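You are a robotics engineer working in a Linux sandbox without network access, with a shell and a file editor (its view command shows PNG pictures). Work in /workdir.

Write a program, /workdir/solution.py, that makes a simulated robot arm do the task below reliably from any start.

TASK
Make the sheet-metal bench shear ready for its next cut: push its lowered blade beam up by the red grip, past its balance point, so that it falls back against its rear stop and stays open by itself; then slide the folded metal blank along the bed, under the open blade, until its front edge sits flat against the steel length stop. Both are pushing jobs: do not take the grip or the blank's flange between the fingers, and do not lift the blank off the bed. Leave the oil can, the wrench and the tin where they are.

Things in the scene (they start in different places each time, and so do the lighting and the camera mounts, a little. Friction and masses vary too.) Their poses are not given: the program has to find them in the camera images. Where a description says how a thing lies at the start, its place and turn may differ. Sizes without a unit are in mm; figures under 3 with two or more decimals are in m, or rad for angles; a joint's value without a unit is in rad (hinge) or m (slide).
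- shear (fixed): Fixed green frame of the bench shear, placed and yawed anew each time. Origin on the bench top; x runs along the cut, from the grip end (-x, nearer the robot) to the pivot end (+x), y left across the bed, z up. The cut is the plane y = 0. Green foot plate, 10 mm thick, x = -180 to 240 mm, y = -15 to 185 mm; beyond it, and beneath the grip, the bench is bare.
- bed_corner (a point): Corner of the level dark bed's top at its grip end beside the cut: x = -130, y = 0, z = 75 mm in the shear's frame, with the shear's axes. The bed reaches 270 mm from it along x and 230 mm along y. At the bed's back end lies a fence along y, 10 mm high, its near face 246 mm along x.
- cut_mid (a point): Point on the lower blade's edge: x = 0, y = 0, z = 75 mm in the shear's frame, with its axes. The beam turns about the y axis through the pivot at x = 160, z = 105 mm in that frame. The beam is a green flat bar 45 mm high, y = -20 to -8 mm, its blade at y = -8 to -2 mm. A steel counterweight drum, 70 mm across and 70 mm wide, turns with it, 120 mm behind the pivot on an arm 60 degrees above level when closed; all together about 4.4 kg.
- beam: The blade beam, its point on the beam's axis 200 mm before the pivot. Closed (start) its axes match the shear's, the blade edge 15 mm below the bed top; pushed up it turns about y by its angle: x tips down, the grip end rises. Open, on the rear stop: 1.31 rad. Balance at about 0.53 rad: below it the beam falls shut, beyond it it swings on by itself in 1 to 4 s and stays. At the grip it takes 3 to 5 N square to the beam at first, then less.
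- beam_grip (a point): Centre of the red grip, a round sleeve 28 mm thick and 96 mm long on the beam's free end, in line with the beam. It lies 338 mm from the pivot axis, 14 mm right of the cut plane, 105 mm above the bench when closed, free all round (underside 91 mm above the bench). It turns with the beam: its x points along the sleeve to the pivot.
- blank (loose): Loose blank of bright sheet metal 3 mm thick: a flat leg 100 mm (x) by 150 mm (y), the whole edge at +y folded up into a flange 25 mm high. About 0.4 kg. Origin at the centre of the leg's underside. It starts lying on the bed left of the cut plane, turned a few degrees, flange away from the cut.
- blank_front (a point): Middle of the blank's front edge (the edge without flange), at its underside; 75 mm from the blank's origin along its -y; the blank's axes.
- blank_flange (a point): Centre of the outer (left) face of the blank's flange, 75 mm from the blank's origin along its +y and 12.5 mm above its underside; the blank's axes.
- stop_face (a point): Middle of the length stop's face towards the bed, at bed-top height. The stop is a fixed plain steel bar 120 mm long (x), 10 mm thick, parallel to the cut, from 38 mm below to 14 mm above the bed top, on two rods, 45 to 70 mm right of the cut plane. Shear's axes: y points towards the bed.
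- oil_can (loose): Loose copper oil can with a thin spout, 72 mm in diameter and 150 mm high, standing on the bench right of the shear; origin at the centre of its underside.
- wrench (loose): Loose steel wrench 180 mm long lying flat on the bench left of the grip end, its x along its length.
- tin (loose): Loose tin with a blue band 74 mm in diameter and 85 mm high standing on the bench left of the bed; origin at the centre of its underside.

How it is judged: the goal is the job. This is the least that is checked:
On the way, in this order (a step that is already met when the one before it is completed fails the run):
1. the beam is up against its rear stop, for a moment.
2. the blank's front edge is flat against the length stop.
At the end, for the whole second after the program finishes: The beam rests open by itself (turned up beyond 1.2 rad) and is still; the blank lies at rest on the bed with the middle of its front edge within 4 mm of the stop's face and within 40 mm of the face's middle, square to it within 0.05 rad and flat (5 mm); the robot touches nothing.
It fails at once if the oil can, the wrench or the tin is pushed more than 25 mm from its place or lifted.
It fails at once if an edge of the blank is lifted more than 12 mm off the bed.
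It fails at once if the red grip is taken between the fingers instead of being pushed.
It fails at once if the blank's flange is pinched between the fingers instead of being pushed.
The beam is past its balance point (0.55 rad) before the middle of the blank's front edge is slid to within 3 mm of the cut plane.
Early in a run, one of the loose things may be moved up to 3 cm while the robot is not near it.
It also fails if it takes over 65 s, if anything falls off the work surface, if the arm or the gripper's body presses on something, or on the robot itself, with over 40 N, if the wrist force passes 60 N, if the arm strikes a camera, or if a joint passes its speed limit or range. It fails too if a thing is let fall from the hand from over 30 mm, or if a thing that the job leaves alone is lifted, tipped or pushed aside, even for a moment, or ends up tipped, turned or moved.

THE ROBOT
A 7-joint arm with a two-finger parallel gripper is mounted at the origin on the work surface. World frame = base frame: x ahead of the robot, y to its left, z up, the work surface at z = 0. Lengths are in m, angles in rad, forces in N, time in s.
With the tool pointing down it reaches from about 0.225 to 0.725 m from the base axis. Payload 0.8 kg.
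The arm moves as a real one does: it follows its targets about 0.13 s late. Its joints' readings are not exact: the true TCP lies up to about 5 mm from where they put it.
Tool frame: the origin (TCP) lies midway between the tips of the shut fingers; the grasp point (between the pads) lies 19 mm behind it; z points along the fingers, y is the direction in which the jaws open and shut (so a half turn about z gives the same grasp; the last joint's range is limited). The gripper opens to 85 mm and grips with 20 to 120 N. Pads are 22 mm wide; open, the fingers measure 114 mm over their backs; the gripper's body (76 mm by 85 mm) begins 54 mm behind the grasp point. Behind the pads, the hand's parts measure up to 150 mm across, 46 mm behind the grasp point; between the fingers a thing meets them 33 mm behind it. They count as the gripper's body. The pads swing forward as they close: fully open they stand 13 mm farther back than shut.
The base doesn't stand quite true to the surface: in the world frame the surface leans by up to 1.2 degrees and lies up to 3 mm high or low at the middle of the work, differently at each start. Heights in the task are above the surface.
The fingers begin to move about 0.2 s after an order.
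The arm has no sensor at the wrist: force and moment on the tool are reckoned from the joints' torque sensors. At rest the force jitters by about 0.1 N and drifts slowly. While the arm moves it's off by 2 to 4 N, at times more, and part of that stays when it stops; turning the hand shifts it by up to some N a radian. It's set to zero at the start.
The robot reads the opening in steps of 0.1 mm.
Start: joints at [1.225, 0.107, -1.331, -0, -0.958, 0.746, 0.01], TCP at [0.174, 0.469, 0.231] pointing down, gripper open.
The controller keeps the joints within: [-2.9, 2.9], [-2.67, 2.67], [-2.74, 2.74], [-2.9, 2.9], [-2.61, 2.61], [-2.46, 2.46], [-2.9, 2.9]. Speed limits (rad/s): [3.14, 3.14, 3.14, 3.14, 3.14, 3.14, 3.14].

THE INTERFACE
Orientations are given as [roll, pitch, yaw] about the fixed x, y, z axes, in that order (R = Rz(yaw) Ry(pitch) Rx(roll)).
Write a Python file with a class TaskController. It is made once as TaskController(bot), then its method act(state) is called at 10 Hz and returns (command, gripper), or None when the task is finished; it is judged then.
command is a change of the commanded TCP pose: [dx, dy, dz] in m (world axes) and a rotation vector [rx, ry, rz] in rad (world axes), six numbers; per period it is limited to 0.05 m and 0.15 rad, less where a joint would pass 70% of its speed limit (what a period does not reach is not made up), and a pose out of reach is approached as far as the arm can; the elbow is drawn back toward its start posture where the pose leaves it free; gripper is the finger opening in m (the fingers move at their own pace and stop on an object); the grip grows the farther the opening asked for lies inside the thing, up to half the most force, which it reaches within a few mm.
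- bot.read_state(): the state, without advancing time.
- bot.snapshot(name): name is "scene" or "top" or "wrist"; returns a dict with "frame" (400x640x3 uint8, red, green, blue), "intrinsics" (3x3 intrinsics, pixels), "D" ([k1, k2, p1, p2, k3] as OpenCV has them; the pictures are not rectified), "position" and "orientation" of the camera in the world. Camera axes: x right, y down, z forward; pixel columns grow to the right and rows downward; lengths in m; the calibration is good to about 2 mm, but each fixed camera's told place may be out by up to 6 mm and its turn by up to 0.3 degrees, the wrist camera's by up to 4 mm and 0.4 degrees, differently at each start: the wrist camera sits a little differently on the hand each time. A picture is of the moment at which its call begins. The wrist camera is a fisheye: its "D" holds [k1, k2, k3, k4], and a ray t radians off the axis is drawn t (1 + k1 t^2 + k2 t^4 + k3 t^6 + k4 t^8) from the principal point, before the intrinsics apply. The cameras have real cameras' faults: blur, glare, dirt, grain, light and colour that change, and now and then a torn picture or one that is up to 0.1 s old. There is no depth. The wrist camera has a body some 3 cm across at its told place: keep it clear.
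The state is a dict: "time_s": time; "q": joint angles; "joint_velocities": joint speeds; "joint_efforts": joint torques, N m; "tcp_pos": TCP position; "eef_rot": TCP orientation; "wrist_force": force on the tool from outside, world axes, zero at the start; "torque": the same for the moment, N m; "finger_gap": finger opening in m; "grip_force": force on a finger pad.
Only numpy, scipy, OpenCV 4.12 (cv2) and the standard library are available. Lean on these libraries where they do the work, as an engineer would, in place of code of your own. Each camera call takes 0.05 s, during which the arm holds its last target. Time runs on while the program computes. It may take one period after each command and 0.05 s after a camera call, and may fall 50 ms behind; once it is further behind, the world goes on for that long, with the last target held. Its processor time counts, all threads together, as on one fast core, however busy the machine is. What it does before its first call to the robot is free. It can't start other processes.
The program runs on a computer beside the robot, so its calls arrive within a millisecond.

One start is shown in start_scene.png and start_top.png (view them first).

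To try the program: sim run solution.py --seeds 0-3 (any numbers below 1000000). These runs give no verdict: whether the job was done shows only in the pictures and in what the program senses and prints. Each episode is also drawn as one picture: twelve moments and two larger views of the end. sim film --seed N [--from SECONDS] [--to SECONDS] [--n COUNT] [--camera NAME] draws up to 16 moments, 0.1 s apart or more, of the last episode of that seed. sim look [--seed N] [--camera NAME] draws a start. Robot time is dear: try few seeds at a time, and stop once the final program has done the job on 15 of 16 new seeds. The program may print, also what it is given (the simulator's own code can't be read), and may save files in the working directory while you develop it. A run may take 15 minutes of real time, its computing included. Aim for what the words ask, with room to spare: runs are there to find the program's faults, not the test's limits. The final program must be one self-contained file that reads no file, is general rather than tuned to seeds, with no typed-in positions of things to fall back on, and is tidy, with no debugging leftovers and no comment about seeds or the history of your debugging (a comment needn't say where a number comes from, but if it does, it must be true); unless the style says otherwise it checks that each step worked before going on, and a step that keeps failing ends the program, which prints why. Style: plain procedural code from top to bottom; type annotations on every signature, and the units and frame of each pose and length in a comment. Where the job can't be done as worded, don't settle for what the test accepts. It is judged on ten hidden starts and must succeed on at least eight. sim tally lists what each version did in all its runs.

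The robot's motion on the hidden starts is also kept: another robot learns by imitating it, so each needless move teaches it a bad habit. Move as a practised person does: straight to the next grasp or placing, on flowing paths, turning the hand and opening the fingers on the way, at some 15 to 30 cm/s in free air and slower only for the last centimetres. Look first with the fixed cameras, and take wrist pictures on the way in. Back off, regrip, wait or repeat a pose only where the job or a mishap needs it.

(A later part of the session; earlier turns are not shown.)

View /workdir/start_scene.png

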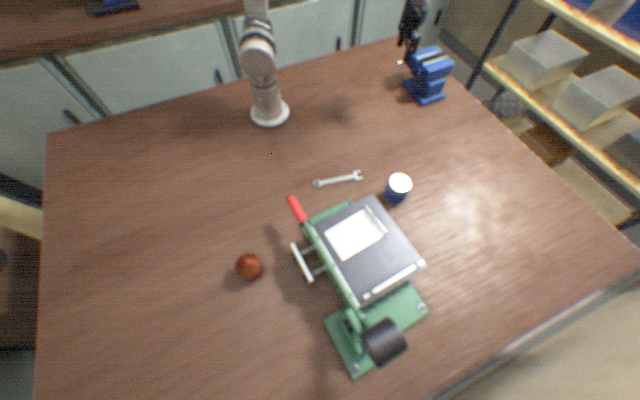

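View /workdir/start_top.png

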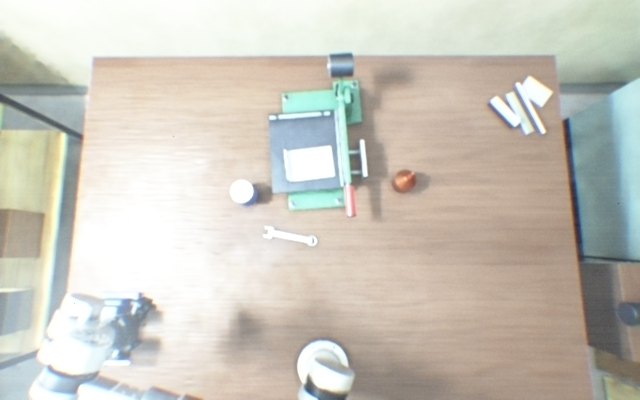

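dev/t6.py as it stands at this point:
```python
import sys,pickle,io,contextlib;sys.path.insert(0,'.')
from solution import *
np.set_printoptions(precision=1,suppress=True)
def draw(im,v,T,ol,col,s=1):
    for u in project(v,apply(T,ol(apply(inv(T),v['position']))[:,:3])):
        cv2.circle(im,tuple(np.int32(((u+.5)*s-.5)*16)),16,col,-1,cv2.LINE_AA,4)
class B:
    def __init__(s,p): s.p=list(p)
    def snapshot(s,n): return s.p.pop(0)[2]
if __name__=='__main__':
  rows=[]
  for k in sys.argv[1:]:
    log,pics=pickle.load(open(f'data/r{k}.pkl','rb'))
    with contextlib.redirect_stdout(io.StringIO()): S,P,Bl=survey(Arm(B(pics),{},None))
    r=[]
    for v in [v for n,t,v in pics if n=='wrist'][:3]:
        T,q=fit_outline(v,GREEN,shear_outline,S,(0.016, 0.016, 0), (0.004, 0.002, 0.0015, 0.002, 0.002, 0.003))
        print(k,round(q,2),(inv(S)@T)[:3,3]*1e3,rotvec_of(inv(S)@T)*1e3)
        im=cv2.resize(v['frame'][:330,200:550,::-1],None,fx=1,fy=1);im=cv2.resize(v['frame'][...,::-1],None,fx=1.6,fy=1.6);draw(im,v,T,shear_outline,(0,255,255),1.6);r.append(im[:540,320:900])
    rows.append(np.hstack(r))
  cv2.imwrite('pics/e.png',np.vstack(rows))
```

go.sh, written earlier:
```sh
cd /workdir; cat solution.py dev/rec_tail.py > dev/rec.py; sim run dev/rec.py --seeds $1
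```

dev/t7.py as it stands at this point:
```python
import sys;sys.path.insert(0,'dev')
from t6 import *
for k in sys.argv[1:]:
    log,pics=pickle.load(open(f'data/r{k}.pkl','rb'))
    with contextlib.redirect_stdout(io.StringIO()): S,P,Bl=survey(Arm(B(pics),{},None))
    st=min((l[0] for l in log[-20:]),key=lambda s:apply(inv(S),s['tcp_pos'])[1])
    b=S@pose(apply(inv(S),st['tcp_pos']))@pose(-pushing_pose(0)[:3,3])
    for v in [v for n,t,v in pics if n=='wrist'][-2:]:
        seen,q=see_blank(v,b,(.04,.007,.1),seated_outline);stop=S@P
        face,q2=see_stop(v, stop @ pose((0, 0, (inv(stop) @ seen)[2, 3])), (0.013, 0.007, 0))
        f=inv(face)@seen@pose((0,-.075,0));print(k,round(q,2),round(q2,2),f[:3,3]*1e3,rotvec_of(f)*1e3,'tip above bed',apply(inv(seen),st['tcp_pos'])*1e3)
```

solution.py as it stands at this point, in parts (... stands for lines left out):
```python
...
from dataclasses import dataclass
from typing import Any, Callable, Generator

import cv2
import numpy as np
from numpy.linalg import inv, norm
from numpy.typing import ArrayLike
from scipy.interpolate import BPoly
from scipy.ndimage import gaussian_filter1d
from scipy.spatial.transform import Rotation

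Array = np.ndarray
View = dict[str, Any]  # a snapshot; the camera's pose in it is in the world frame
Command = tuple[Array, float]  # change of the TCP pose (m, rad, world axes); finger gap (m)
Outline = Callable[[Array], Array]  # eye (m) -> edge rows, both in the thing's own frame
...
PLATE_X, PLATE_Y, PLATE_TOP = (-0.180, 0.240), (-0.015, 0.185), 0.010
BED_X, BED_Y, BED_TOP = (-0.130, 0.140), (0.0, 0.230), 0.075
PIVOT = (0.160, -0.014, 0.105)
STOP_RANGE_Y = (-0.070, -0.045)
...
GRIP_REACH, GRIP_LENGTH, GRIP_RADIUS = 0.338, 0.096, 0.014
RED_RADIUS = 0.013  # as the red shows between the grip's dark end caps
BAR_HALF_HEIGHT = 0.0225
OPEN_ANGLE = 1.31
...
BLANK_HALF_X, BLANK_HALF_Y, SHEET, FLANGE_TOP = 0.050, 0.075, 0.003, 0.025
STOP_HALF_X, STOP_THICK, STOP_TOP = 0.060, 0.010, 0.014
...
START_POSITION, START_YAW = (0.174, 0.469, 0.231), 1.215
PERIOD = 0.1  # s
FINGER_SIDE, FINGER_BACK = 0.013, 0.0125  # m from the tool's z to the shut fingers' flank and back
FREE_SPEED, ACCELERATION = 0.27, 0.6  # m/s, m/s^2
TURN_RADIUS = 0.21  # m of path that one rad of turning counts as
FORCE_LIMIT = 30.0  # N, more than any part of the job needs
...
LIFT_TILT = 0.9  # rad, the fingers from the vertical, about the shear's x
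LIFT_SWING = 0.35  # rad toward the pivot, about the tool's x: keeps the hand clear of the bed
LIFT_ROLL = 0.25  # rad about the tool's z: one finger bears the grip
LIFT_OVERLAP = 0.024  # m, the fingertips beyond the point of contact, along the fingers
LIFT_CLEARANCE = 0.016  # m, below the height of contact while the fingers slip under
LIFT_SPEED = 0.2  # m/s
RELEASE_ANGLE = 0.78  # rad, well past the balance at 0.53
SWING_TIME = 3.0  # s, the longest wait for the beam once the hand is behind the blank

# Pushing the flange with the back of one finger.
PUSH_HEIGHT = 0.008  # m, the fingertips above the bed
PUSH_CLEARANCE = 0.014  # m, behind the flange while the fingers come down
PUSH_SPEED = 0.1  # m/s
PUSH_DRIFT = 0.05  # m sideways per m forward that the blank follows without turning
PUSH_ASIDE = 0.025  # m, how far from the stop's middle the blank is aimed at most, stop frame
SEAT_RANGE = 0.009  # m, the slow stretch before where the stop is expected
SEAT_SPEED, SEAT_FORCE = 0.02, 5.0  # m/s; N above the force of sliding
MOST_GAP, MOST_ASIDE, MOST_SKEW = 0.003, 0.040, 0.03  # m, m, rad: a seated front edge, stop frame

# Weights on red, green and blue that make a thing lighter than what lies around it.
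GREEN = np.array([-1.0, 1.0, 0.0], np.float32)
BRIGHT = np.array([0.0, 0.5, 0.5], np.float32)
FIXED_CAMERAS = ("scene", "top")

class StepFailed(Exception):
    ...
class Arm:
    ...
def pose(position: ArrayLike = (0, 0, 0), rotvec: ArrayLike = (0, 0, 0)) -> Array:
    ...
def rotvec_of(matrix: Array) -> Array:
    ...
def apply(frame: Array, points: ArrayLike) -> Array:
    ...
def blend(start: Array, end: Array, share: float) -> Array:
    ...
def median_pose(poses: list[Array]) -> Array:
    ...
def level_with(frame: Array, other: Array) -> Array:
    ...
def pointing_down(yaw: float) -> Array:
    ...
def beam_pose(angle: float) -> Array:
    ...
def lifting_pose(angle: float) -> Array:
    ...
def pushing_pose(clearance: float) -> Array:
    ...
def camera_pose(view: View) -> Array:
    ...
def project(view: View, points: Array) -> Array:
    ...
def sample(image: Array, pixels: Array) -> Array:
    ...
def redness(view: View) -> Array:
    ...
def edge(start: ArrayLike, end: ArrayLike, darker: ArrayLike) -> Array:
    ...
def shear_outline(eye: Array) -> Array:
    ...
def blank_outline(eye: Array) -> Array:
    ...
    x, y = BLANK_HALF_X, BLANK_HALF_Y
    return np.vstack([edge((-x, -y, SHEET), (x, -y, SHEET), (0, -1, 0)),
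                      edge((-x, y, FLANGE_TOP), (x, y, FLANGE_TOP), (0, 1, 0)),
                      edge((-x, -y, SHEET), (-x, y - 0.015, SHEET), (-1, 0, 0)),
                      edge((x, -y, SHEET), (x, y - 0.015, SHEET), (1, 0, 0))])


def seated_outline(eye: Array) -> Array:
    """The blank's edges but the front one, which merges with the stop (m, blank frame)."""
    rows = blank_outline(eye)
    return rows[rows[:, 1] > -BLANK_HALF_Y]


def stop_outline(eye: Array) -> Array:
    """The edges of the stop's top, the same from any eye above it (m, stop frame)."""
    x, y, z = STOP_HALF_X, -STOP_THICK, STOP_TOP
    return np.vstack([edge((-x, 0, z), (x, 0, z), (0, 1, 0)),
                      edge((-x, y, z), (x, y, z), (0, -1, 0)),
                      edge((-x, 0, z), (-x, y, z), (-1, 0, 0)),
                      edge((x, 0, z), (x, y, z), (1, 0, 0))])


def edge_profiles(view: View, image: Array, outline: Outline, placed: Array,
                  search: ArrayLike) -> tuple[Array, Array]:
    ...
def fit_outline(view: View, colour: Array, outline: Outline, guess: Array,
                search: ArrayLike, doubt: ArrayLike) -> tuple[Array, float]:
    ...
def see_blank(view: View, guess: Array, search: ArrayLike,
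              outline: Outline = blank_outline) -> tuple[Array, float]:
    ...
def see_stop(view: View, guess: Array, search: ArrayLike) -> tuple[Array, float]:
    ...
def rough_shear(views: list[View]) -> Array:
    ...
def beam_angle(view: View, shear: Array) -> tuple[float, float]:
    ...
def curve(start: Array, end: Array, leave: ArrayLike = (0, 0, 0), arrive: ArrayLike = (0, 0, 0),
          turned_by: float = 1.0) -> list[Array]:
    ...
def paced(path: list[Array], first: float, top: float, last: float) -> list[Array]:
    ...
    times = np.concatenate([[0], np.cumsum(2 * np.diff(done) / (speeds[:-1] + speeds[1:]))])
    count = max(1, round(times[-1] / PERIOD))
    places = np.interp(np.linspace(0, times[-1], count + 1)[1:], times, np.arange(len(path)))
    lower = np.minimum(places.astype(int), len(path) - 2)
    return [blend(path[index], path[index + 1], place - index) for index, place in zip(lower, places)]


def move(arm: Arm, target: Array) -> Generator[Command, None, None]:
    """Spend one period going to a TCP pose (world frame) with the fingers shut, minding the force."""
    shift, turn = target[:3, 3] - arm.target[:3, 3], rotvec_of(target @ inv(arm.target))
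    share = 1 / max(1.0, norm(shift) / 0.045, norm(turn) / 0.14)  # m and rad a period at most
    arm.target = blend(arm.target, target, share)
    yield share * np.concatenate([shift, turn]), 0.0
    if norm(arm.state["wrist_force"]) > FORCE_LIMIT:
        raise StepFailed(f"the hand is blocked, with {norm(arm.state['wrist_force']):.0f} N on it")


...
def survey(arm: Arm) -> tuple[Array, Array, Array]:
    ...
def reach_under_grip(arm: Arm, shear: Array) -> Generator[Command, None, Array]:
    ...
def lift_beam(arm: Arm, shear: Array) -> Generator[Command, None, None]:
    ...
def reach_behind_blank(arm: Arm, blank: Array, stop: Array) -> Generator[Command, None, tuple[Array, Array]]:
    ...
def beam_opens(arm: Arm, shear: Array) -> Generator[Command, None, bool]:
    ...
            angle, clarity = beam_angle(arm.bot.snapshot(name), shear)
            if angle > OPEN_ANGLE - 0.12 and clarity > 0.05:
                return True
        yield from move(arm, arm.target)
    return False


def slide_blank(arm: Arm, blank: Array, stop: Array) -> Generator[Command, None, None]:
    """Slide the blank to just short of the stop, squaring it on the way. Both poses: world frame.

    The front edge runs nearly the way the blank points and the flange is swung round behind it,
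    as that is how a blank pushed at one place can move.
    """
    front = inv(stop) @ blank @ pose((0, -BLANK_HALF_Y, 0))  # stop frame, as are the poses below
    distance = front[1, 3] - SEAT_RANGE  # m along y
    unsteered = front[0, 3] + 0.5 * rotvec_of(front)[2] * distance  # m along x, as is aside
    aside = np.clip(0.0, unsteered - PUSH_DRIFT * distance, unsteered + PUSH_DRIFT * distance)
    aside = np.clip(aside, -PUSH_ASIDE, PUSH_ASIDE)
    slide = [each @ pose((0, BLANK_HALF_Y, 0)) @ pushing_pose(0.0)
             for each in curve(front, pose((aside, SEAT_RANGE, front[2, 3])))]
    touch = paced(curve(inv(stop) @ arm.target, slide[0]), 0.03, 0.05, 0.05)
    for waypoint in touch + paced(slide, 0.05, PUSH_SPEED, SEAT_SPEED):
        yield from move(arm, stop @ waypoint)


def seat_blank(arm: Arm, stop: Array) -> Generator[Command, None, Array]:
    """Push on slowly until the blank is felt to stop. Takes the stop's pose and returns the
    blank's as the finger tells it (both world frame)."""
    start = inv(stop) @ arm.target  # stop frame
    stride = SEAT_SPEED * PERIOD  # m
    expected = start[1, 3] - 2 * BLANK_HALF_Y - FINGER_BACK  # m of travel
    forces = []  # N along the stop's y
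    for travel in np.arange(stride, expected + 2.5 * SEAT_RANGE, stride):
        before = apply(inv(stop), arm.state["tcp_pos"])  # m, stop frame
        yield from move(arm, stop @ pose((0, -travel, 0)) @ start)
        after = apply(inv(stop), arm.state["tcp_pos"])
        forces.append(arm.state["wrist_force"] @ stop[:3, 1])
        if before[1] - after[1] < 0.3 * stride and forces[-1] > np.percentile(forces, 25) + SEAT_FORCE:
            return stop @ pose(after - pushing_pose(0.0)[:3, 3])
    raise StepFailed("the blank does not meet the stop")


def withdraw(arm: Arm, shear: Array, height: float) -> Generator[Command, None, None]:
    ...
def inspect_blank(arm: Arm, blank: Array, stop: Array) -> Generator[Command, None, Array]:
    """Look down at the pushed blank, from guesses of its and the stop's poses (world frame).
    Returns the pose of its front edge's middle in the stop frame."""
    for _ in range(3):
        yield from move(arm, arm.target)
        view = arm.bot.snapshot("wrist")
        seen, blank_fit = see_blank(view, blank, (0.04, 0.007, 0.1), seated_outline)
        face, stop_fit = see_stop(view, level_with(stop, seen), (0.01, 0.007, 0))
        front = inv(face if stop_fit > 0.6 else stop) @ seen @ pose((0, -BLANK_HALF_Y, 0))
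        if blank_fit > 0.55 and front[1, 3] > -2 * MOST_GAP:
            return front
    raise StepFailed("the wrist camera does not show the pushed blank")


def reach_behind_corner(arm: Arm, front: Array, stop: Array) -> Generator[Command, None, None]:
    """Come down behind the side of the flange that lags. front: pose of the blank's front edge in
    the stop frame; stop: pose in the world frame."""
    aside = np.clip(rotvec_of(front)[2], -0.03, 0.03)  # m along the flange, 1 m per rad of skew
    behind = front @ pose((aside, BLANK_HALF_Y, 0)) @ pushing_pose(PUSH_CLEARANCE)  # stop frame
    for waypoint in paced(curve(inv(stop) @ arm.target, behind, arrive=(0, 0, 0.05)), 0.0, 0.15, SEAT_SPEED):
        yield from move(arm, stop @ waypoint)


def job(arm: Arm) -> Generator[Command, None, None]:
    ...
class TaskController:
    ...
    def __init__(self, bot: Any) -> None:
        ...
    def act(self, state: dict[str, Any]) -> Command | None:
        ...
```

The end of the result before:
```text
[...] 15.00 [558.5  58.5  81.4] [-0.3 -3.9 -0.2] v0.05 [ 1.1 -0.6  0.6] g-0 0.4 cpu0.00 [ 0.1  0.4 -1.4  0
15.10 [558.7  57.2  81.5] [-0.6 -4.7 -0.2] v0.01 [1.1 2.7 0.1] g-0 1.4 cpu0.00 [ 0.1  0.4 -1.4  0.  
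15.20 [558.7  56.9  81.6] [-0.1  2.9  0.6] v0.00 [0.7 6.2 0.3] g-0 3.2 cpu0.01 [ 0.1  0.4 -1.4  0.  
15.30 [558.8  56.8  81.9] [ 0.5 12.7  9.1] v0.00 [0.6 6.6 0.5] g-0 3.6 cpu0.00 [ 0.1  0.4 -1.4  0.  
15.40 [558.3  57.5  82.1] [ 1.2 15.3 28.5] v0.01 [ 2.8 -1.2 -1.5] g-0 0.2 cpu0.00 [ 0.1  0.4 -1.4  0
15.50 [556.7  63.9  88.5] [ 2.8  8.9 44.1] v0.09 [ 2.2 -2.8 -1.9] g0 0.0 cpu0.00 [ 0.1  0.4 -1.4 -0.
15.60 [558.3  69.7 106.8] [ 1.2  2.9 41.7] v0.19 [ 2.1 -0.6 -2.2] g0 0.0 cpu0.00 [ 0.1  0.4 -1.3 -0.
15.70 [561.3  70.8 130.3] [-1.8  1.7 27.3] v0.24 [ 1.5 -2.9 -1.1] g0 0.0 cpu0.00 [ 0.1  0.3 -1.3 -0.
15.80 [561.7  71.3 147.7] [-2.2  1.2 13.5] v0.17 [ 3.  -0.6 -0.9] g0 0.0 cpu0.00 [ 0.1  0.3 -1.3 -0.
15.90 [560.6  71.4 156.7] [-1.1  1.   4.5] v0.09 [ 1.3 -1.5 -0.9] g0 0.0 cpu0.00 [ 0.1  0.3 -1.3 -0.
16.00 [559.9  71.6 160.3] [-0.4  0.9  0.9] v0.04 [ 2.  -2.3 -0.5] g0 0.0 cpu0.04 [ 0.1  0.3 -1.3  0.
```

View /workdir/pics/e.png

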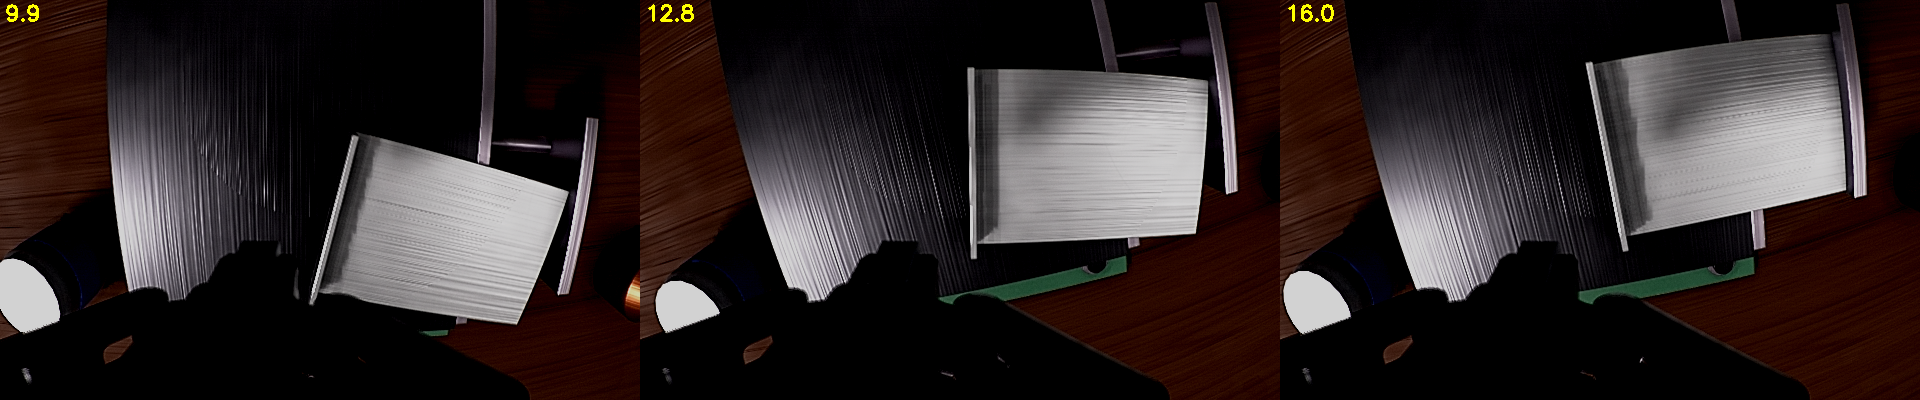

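```bash
cd /workdir; python3 - <<'E'
s=open('solution.py').read()
def between(a,b,new):
    global s
    i=s.index(a); j=s.index(b,i); s=s[:i]+new+s[j:]
def rep(a,b):
    global s
    assert a in s,a
    s=s.replace(a,b)
between("PUSH_DRIFT =","SEAT_RANGE =",'''PUSH_ASIDE = 0.02  # m along the stop's x: a blank headed farther from its middle is steered in
PUSH_STEER = 0.1  # m sideways per m forward that steering gains at most
PUSH_GAIN = 0.04  # m the finger goes along the stop's x each period, per rad the blank has swung from it
''')
rep("0.02, 5.0  # m/s; N","0.02, 6.0  # m/s; N")
rep("import BPoly","import BPoly, CubicHermiteSpline")
between("def slide_blank","def seat_blank",'''def slide_blank(arm: Arm, blank: Array, stop: Array) -> Generator[Command, None, None]:
    """Slide the blank to just short of the stop, squaring it on the way. Both poses: world frame.

    A blank pushed at one place moves like a trailer being backed: its front edge runs the way it
    points. So the finger steers it by the flange, and follows up any swing the wrist camera sees.
    """
    front = inv(stop) @ blank @ pose((0, -BLANK_HALF_Y, 0))  # stop frame, as is the path
    (x, y, z), yaw = front[:3, 3], rotvec_of(front)[2]  # m, rad
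    distance = y - SEAT_RANGE  # m
    unsteered = x + 0.5 * yaw * distance  # m, where along x the front edge would arrive
    steered = np.clip(np.clip(unsteered, -PUSH_ASIDE, PUSH_ASIDE),
                      unsteered - PUSH_STEER * distance, unsteered + PUSH_STEER * distance)
    track = CubicHermiteSpline([0, distance], [x, steered], [yaw, 0])
    path = [pose((track(gone), y - gone, z), (0, 0, track(gone, 1))) @ pose((0, BLANK_HALF_Y, 0))
            @ pushing_pose(0.0) for gone in np.linspace(0, distance, 41)]

    for waypoint in paced(curve(inv(stop) @ arm.target, path[0]), 0.03, 0.05, 0.05):
        yield from move(arm, stop @ waypoint)
    swing, aside = 0.0, 0.0  # rad from the finger; m along the stop's x
    for count, waypoint in enumerate(paced(path, 0.05, PUSH_SPEED, SEAT_SPEED), start=1):
        if count % 2 == 0:
            expected = tcp_pose(arm) @ inv(pushing_pose(0.0))  # world frame
            seen, fit = see_blank(arm.bot.snapshot("wrist"), expected, (0.01, 0.007, 0.1))
            swing = rotvec_of(inv(expected) @ seen)[2] if fit > 0.5 else 0.0
            print("dbg", round(fit,2), round(swing,3), round(aside*1e3,1), np.round(apply(inv(stop)@seen,(0,-.075,0))*1e3,1), round(rotvec_of(inv(stop)@seen)[2],3))
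        aside += PUSH_GAIN * swing
        yield from move(arm, stop @ pose((aside, 0, 0)) @ waypoint)


''')
rep('''def move(arm''','''def tcp_pose(arm: Arm) -> Array:
    """The TCP's pose in the world frame as last read."""
    return pose(arm.state["tcp_pos"], Rotation.from_euler("xyz", arm.state["eef_rot"]).as_rotvec())


def move(arm''')
rep("np.clip(rotvec_of(front)[2], -0.03, 0.03)  # m along the flange, 1 m per rad of skew","np.clip(rotvec_of(front)[2], -0.038, 0.038)  # m along the flange, 1 m per rad of skew")
rep("(0.04, 0.007, 0.1), seated_outline","(0.03, 0.007, 0.2), seated_outline")
open('solution.py','w').write(s)
E
(cat solution.py; echo; echo "PUSH_ASIDE=0.0"; cat dev/rec_tail.py) > dev/rec_drift.py; sim run dev/rec_drift.py --seeds 5; sh dev/go.sh 0,7
```

```text
seed 5: ran (12.3 s, 0.05 s of it while the program computed)
  peaks (forces smoothed over 0.04 s; joint_speed as a share of its limit): {'wrist_N': 9.88, 'joint_speed': 0.33}
  printed:
    dbg 0.75 -0.008 0.0 [-19.9 101.7  -2.3] -0.055
    dbg 0.75 0.01 -0.6 [-17.4  90.7  -2.6] 0.028
    dbg 0.74 0.015 0.2 [-15.6  75.7  -2.8] 0.101
    dbg 0.75 0.003 1.4 [-14.9  57.7  -3. ] 0.124
    dbg 0.75 -0.003 1.7 [-14.   38.2  -3.4] 0.107
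    dbg 0.74 -0.022 1.5 [-15.5  20.6  -3.6] 0.036
    Done: the beam is open and the blank lies -1.5 mm from the stop, -15 mm aside and -0.009 rad askew.
    rec 8
seed 5 drawn, picture: /workdir/pics/film_18_5.png
1 run
seed 0: ran (11.75 s)
  peaks (forces smoothed over 0.04 s; joint_speed as a share of its limit): {'wrist_N': 9.1, 'joint_speed': 0.4}
  printed:
    dbg 0.75 0.001 0.0 [-8.1 87.4 -1.6] -0.083
    dbg 0.82 0.007 0.1 [-8.6 72.3 -3.1] -0.06
    dbg 0.58 0.015 0.6 [-7.6 52.4  4.1] -0.031
    dbg 0.8 0.011 1.8 [-8.9 34.5 -3.2] -0.014
    Done: the beam is open and the blank lies -2.3 mm from the stop, -10 mm aside and 0.002 rad askew.
    rec 9
seed 7: ran (12.12 s, 0.07 s of it while the program computed)
  peaks (forces smoothed over 0.04 s; joint_speed as a share of its limit): {'wrist_N': 8.47, 'joint_speed': 0.39}
  printed:
    dbg 0.84 -0.002 0.0 [ 3.5 79.6 -1.4] -0.046
    dbg 0.79 0.006 -0.2 [ 3.9 65.8 -1.6] -0.027
    dbg 0.8 0.005 0.3 [ 3.  46.4 -1.8] -0.016
    dbg 0.8 0.001 0.7 [ 2.5 27.2 -1.9] -0.008
    Stopped: the wrist camera does not show the pushed blank.
    rec 10
seed 0 drawn, picture: /workdir/pics/film_20_0.png
seed 7 drawn, picture: /workdir/pics/film_20_7.png
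2 run
```

```bash
cd /workdir; python3 dev/t7.py 10; python3 - <<'E'
import sys;sys.path.insert(0,'dev')
from t6 import *
log,pics=pickle.load(open('data/r10.pkl','rb'))
S,P,Bl=survey(Arm(B(pics),{},None))
st=min((l[0] for l in log[-20:]),key=lambda s:apply(inv(S),s['tcp_pos'])[1])
b=S@pose(apply(inv(S),st['tcp_pos']))@pose(-pushing_pose(0)[:3,3])
W=[v for n,t,v in pics if n=='wrist'];ims=[]
for v in (W[4],W[-2]):
    im=cv2.resize(v['frame'][...,::-1],None,fx=1.5,fy=1.5)
    if ims:
        seen,q=see_blank(v,b,(.03,.007,.2),seated_outline);draw(im,v,seen,seated_outline,(0,0,255),1.5);stop=S@P
        face,q2=see_stop(v,level_with(stop,seen),(0.01,0.007,0));draw(im,v,face,stop_outline,(255,0,0),1.5);print(q,q2,(inv(b)@seen)[:3,3]*1e3,(inv(stop)@face)[:3,3]*1e3)
    ims.append(im)
cv2.imwrite('pics/e.png',np.hstack(ims))
E
```

View /workdir/pics/e.png

```text
10 0.97 0.88 [-0.7 -8.9 -0. ] [ 0.1 -0.  -4.4] tip above bed [ 2.  92.6 10.3]
10 0.97 0.88 [-0.6 -8.9 -0. ] [ 0.1 -0.  -5.2] tip above bed [ 1.9 92.6 10.2]
0.9666666666666667 0.875 [-2.4 -5.1 -2.3] [0.6 0.4 2.2]
```

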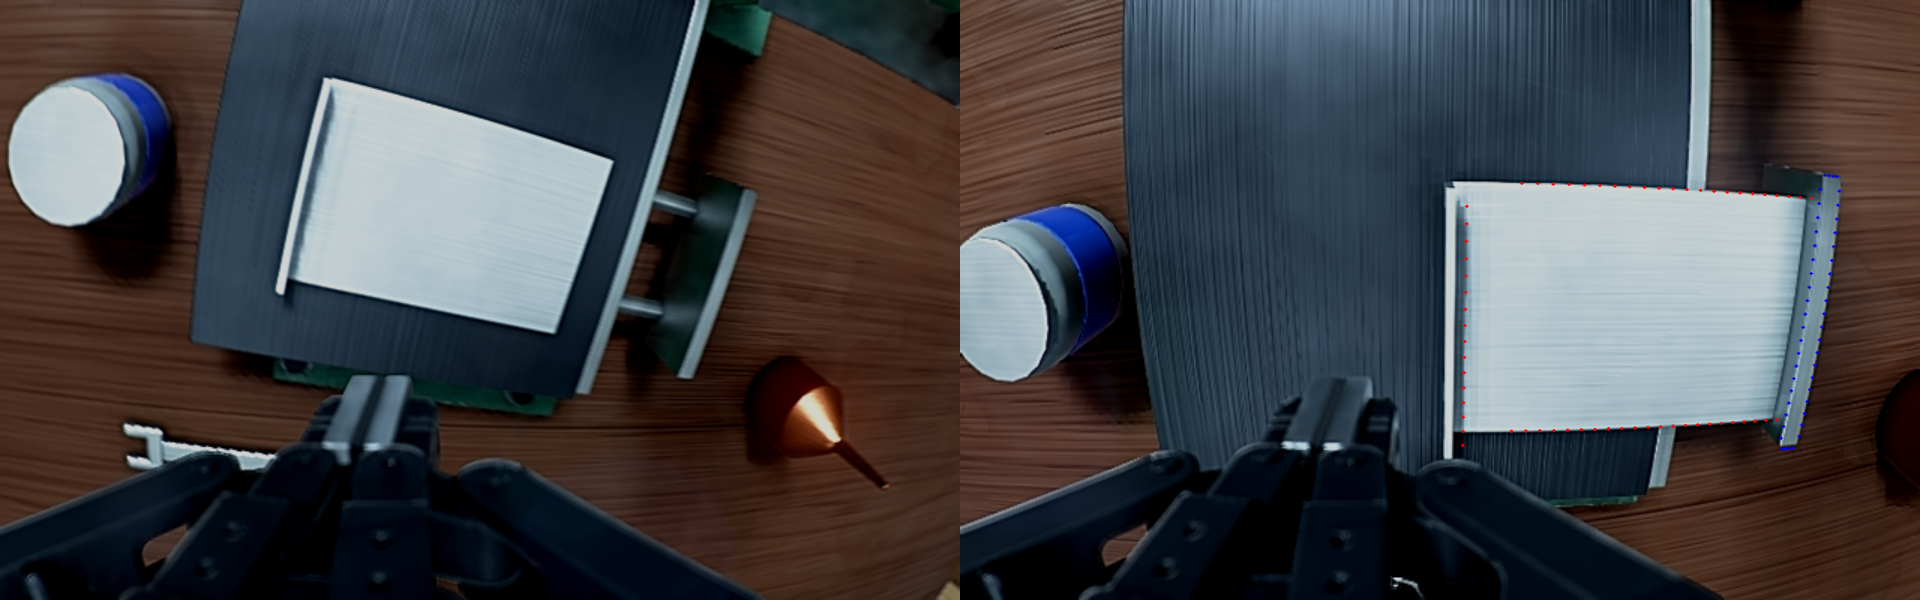

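```bash
cd /workdir; python3 - <<'E'
s=open('solution.py').read()
s=''.join(l for l in s.splitlines(True) if 'dbg' not in l)
i=s.index("def seated_outline");j=s.index("def stop_outline")
s=s[:i]+'''def seated_outline(eye: Array) -> Array:
    """The blank's edges at the stop (m, blank frame): the front one merges with the stop, and the
    flange's inner one tells its bright top from the shadow beside it."""
    rows = blank_outline(eye)
    x, y = BLANK_HALF_X, BLANK_HALF_Y - SHEET
    return np.vstack([rows[rows[:, 1] > -BLANK_HALF_Y],
                      edge((-x, y, FLANGE_TOP), (x, y, FLANGE_TOP), (0, -1, 0))])


'''+s[j:]
open('solution.py','w').write(s)
E
sed -i 's/(.04,.007,.1)/(.03,.007,.2)/' dev/t7.py; python3 dev/t7.py 1 2 3 4 5 8 9 10; awk 'length>110{print FNR": "length}' solution.py; python3 -m pyflakes solution.py 2>&1 | head -3
```

```text
1 1.0 0.98 [-2.2 -0.6  0. ] [  0.   -0.1 -11.2] tip above bed [ 1.5 87.  11.3]
1 1.0 0.98 [-2.2 -0.7  0. ] [  0.   -0.1 -11.2] tip above bed [ 1.6 87.  11.3]
2 1.0 0.98 [-14.8  -0.5  -0. ] [  0.   -0.1 -12.5] tip above bed [ 2.  87.9 12.2]
2 1.0 0.98 [-14.8  -0.5  -0. ] [  0.   -0.1 -12.3] tip above bed [ 2.  87.9 12.1]
3 0.92 0.9 [-8.5 -2.9 -0. ] [ 0.1 -0.1  2.2] tip above bed [ 2.4 86.4 12.6]
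3 0.89 0.92 [-8.4 -2.9 -0. ] [ 0.1 -0.1  2.2] tip above bed [ 2.4 86.4 12.5]
4 0.97 0.9 [-20.3  -1.8  -0. ] [ 0.1 -0.1 -9.9] tip above bed [ 1.7 88.1 12.3]
4 0.97 0.92 [-20.4  -1.9  -0. ] [  0.1  -0.1 -10.1] tip above bed [ 1.7 88.2 12.2]
5 1.0 1.0 [-1.  -0.9  0. ] [-0.  -0.   0.9] tip above bed [ 0.5 84.3  9.7]
5 1.0 1.0 [-1.  -0.9  0. ] [ 0.  -0.   0.7] tip above bed [ 0.5 84.3  9.6]
8 0.97 0.92 [-14.5  -1.8  -0. ] [  0.1  -0.1 -10.8] tip above bed [ 0.7 88.1 11.5]
8 0.97 0.92 [-14.4  -1.8  -0. ] [  0.1  -0.1 -10.7] tip above bed [ 0.7 88.1 11.4]
9 0.92 0.92 [-10.   -2.8  -0. ] [ 0.1 -0.1  3.5] tip above bed [ 2.9 86.8 11.5]
9 0.92 0.92 [-10.1  -3.   -0. ] [ 0.1 -0.1  3.7] tip above bed [ 2.9 87.  11.4]
10 1.0 0.88 [-0.6 -2.1 -0. ] [ 0.1 -0.  -4.3] tip above bed [ 2.  85.8 10.2]
10 1.0 0.88 [-0.5 -2.2 -0. ] [ 0.1 -0.  -4.4] tip above bed [ 2.  85.8 10.1]
```

```bash
cd /workdir; sed -i 's/MOST_GAP, MOST_ASIDE, MOST_SKEW = 0.003,/MOST_GAP, MOST_ASIDE, MOST_SKEW = 0.002,/; s/> -2 \* MOST_GAP:/> -0.006:  # m; an edge inside the stop is a false fit/' solution.py; sed -n 1,100p solution.py; sim run solution.py --seeds 100-107
```

```text
"""Open the bench shear by pushing its grip up, then push the blank against the length stop.

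Lengths are in m, angles in rad, forces in N, times in s. A pose is a 4x4 matrix. Frames:
  world  the robot's base frame
  shear  origin on the bench, x along the cut toward the pivot, y left across the bed, z up
  beam   origin at the pivot on the grip's axis, the grip along -x; the shear's axes when shut
  blank  origin under the middle of its leg, y toward the flange
  stop   origin at the middle of the stop's face, at bed-top height, with the shear's axes
  tool   origin at the TCP, z along the fingers, y along the jaws, x toward the wrist camera
"""
from dataclasses import dataclass
from typing import Any, Callable, Generator

import cv2
import numpy as np
from numpy.linalg import inv, norm
from numpy.typing import ArrayLike
from scipy.interpolate import BPoly, CubicHermiteSpline
from scipy.ndimage import gaussian_filter1d
from scipy.spatial.transform import Rotation

Array = np.ndarray
View = dict[str, Any]  # a snapshot; the camera's pose in it is in the world frame
Command = tuple[Array, float]  # change of the TCP pose (m, rad, world axes); finger gap (m)
Outline = Callable[[Array], Array]  # eye (m) -> edge rows, both in the thing's own frame

# The shear (m, shear frame).
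PLATE_X, PLATE_Y, PLATE_TOP = (-0.180, 0.240), (-0.015, 0.185), 0.010
BED_X, BED_Y, BED_TOP = (-0.130, 0.140), (0.0, 0.230), 0.075
PIVOT = (0.160, -0.014, 0.105)
STOP_RANGE_Y = (-0.070, -0.045)

# The beam (m, beam frame) and its angle on the rear stop (rad).
GRIP_REACH, GRIP_LENGTH, GRIP_RADIUS = 0.338, 0.096, 0.014
RED_RADIUS = 0.013  # as the red shows between the grip's dark end caps
BAR_HALF_HEIGHT = 0.0225
OPEN_ANGLE = 1.31

# The blank (m, blank frame) and the stop (m, stop frame).
BLANK_HALF_X, BLANK_HALF_Y, SHEET, FLANGE_TOP = 0.050, 0.075, 0.003, 0.025
STOP_HALF_X, STOP_THICK, STOP_TOP = 0.060, 0.010, 0.014

# The robot. It starts pointing down, commanded to this place (m) and yaw (rad), world frame.
START_POSITION, START_YAW = (0.174, 0.469, 0.231), 1.215
PERIOD = 0.1  # s
FINGER_SIDE, FINGER_BACK = 0.013, 0.0125  # m from the tool's z to the shut fingers' flank and back
FREE_SPEED, ACCELERATION = 0.27, 0.6  # m/s, m/s^2
TURN_RADIUS = 0.21  # m of path that one rad of turning counts as
FORCE_LIMIT = 30.0  # N, more than any part of the job needs

# Lifting the grip on the flank of one finger.
LIFT_TILT = 0.9  # rad, the fingers from the vertical, about the shear's x
LIFT_SWING = 0.35  # rad toward the pivot, about the tool's x: keeps the hand clear of the bed
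LIFT_ROLL = 0.25  # rad about the tool's z: one finger bears the grip
LIFT_OVERLAP = 0.024  # m, the fingertips beyond the point of contact, along the fingers
LIFT_CLEARANCE = 0.016  # m, below the height of contact while the fingers slip under
LIFT_SPEED = 0.2  # m/s
RELEASE_ANGLE = 0.78  # rad, well past the balance at 0.53
SWING_TIME = 3.0  # s, the longest wait for the beam once the hand is behind the blank

# Pushing the flange with the back of one finger.
PUSH_HEIGHT = 0.008  # m, the fingertips above the bed
PUSH_CLEARANCE = 0.014  # m, behind the flange while the fingers come down
PUSH_SPEED = 0.1  # m/s
PUSH_ASIDE = 0.02  # m along the stop's x: a blank headed farther from its middle is steered in
PUSH_STEER = 0.1  # m sideways per m forward that steering gains at most
PUSH_GAIN = 0.04  # m the finger goes along the stop's x each period, per rad the blank has swung from it
SEAT_RANGE = 0.009  # m, the slow stretch before where the stop is expected
SEAT_SPEED, SEAT_FORCE = 0.02, 6.0  # m/s; N above the force of sliding
MOST_GAP, MOST_ASIDE, MOST_SKEW = 0.002, 0.040, 0.03  # m, m, rad: a seated front edge, stop frame

# Weights on red, green and blue that make a thing lighter than what lies around it.
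GREEN = np.array([-1.0, 1.0, 0.0], np.float32)
BRIGHT = np.array([0.0, 0.5, 0.5], np.float32)
FIXED_CAMERAS = ("scene", "top")


class StepFailed(Exception):
    """A step of the job did not work; the message says why."""


@dataclass
class Arm:
    """The robot and what it was last told."""
    bot: Any
    state: dict[str, Any]  # the latest reading
    target: Array  # commanded TCP pose, world frame


# ---------------------------------------------------------------- geometry

def pose(position: ArrayLike = (0, 0, 0), rotvec: ArrayLike = (0, 0, 0)) -> Array:
    """The pose with this position (m) and rotation vector (rad), both in the parent frame."""
    matrix = np.eye(4)
    matrix[:3, :3] = cv2.Rodrigues(np.asarray(rotvec, float))[0]
    matrix[:3, 3] = position
    return matrix


def rotvec_of(matrix: Array) -> Array:
seed 100: ran (11.77 s, 0.07 s of it while the program computed)
  peaks (forces smoothed over 0.04 s; joint_speed as a share of its limit): {'wrist_N': 8.49, 'joint_speed': 0.36}
  printed:
    Done: the beam is open and the blank lies 0.2 mm from the stop, -5 mm aside and 0.000 rad askew.
seed 101: ran (16.81 s, 0.06 s of it while the program computed)
  peaks (forces smoothed over 0.04 s; joint_speed as a share of its limit): {'wrist_N': 8.32, 'joint_speed': 0.37}
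  printed:
    Stopped: the blank stays 2.3 mm from the stop, 7 mm aside and -0.002 rad askew.
seed 102: ran (11.97 s, 0.07 s of it while the program computed)
  peaks (forces smoothed over 0.04 s; joint_speed as a share of its limit): {'wrist_N': 8.35, 'joint_speed': 0.35}
  printed:
    Done: the beam is open and the blank lies 0.0 mm from the stop, 6 mm aside and -0.005 rad askew.
seed 103: ran (12.32 s, 0.07 s of it while the program computed)
  peaks (forces smoothed over 0.04 s; joint_speed as a share of its limit): {'wrist_N': 10.91, 'joint_speed': 0.28}
  printed:
    Done: the beam is open and the blank lies -0.6 mm from the stop, 5 mm aside and -0.013 rad askew.
seed 104: ran (11.95 s, 0.05 s of it while the program computed)
  peaks (forces smoothed over 0.04 s; joint_speed as a share of its limit): {'wrist_N': 8.44, 'joint_speed': 0.38}
  printed:
    Done: the beam is open and the blank lies 0.4 mm from the stop, -1 mm aside and -0.001 rad askew.
seed 105: ran (11.0 s)
  peaks (forces smoothed over 0.04 s; joint_speed as a share of its limit): {'wrist_N': 8.1, 'joint_speed': 0.35}
  printed:
    Done: the beam is open and the blank lies -1.7 mm from the stop, 1 mm aside and 0.001 rad askew.
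seed 106: ran (11.7 s)
  peaks (forces smoothed over 0.04 s; joint_speed as a share of its limit): {'wrist_N': 8.88, 'joint_speed': 0.33}
  printed:
    Done: the beam is open and the blank lies 0.5 mm from the stop, -18 mm aside and -0.001 rad askew.
seed 107: ran (12.11 s, 0.06 s of it while the program computed)
  peaks (forces smoothed over 0.04 s; joint_speed as a share of its limit): {'wrist_N': 9.19, 'joint_speed': 0.31}
  printed:
    Done: the beam is open and the blank lies -1.1 mm from the stop, -19 mm aside and 0.002 rad askew.
seed 100 drawn, picture: /workdir/pics/film_28_100.png
seed 101 drawn, picture: /workdir/pics/film_28_101.png
seed 102 drawn, picture: /workdir/pics/film_28_102.png
seed 103 drawn, picture: /workdir/pics/film_28_103.png
seed 104 drawn, picture: /workdir/pics/film_28_104.png
seed 105 drawn, picture: /workdir/pics/film_28_105.png
seed 106 drawn, picture: /workdir/pics/film_28_106.png
seed 107 drawn, picture: /workdir/pics/film_28_107.png
8 run
```

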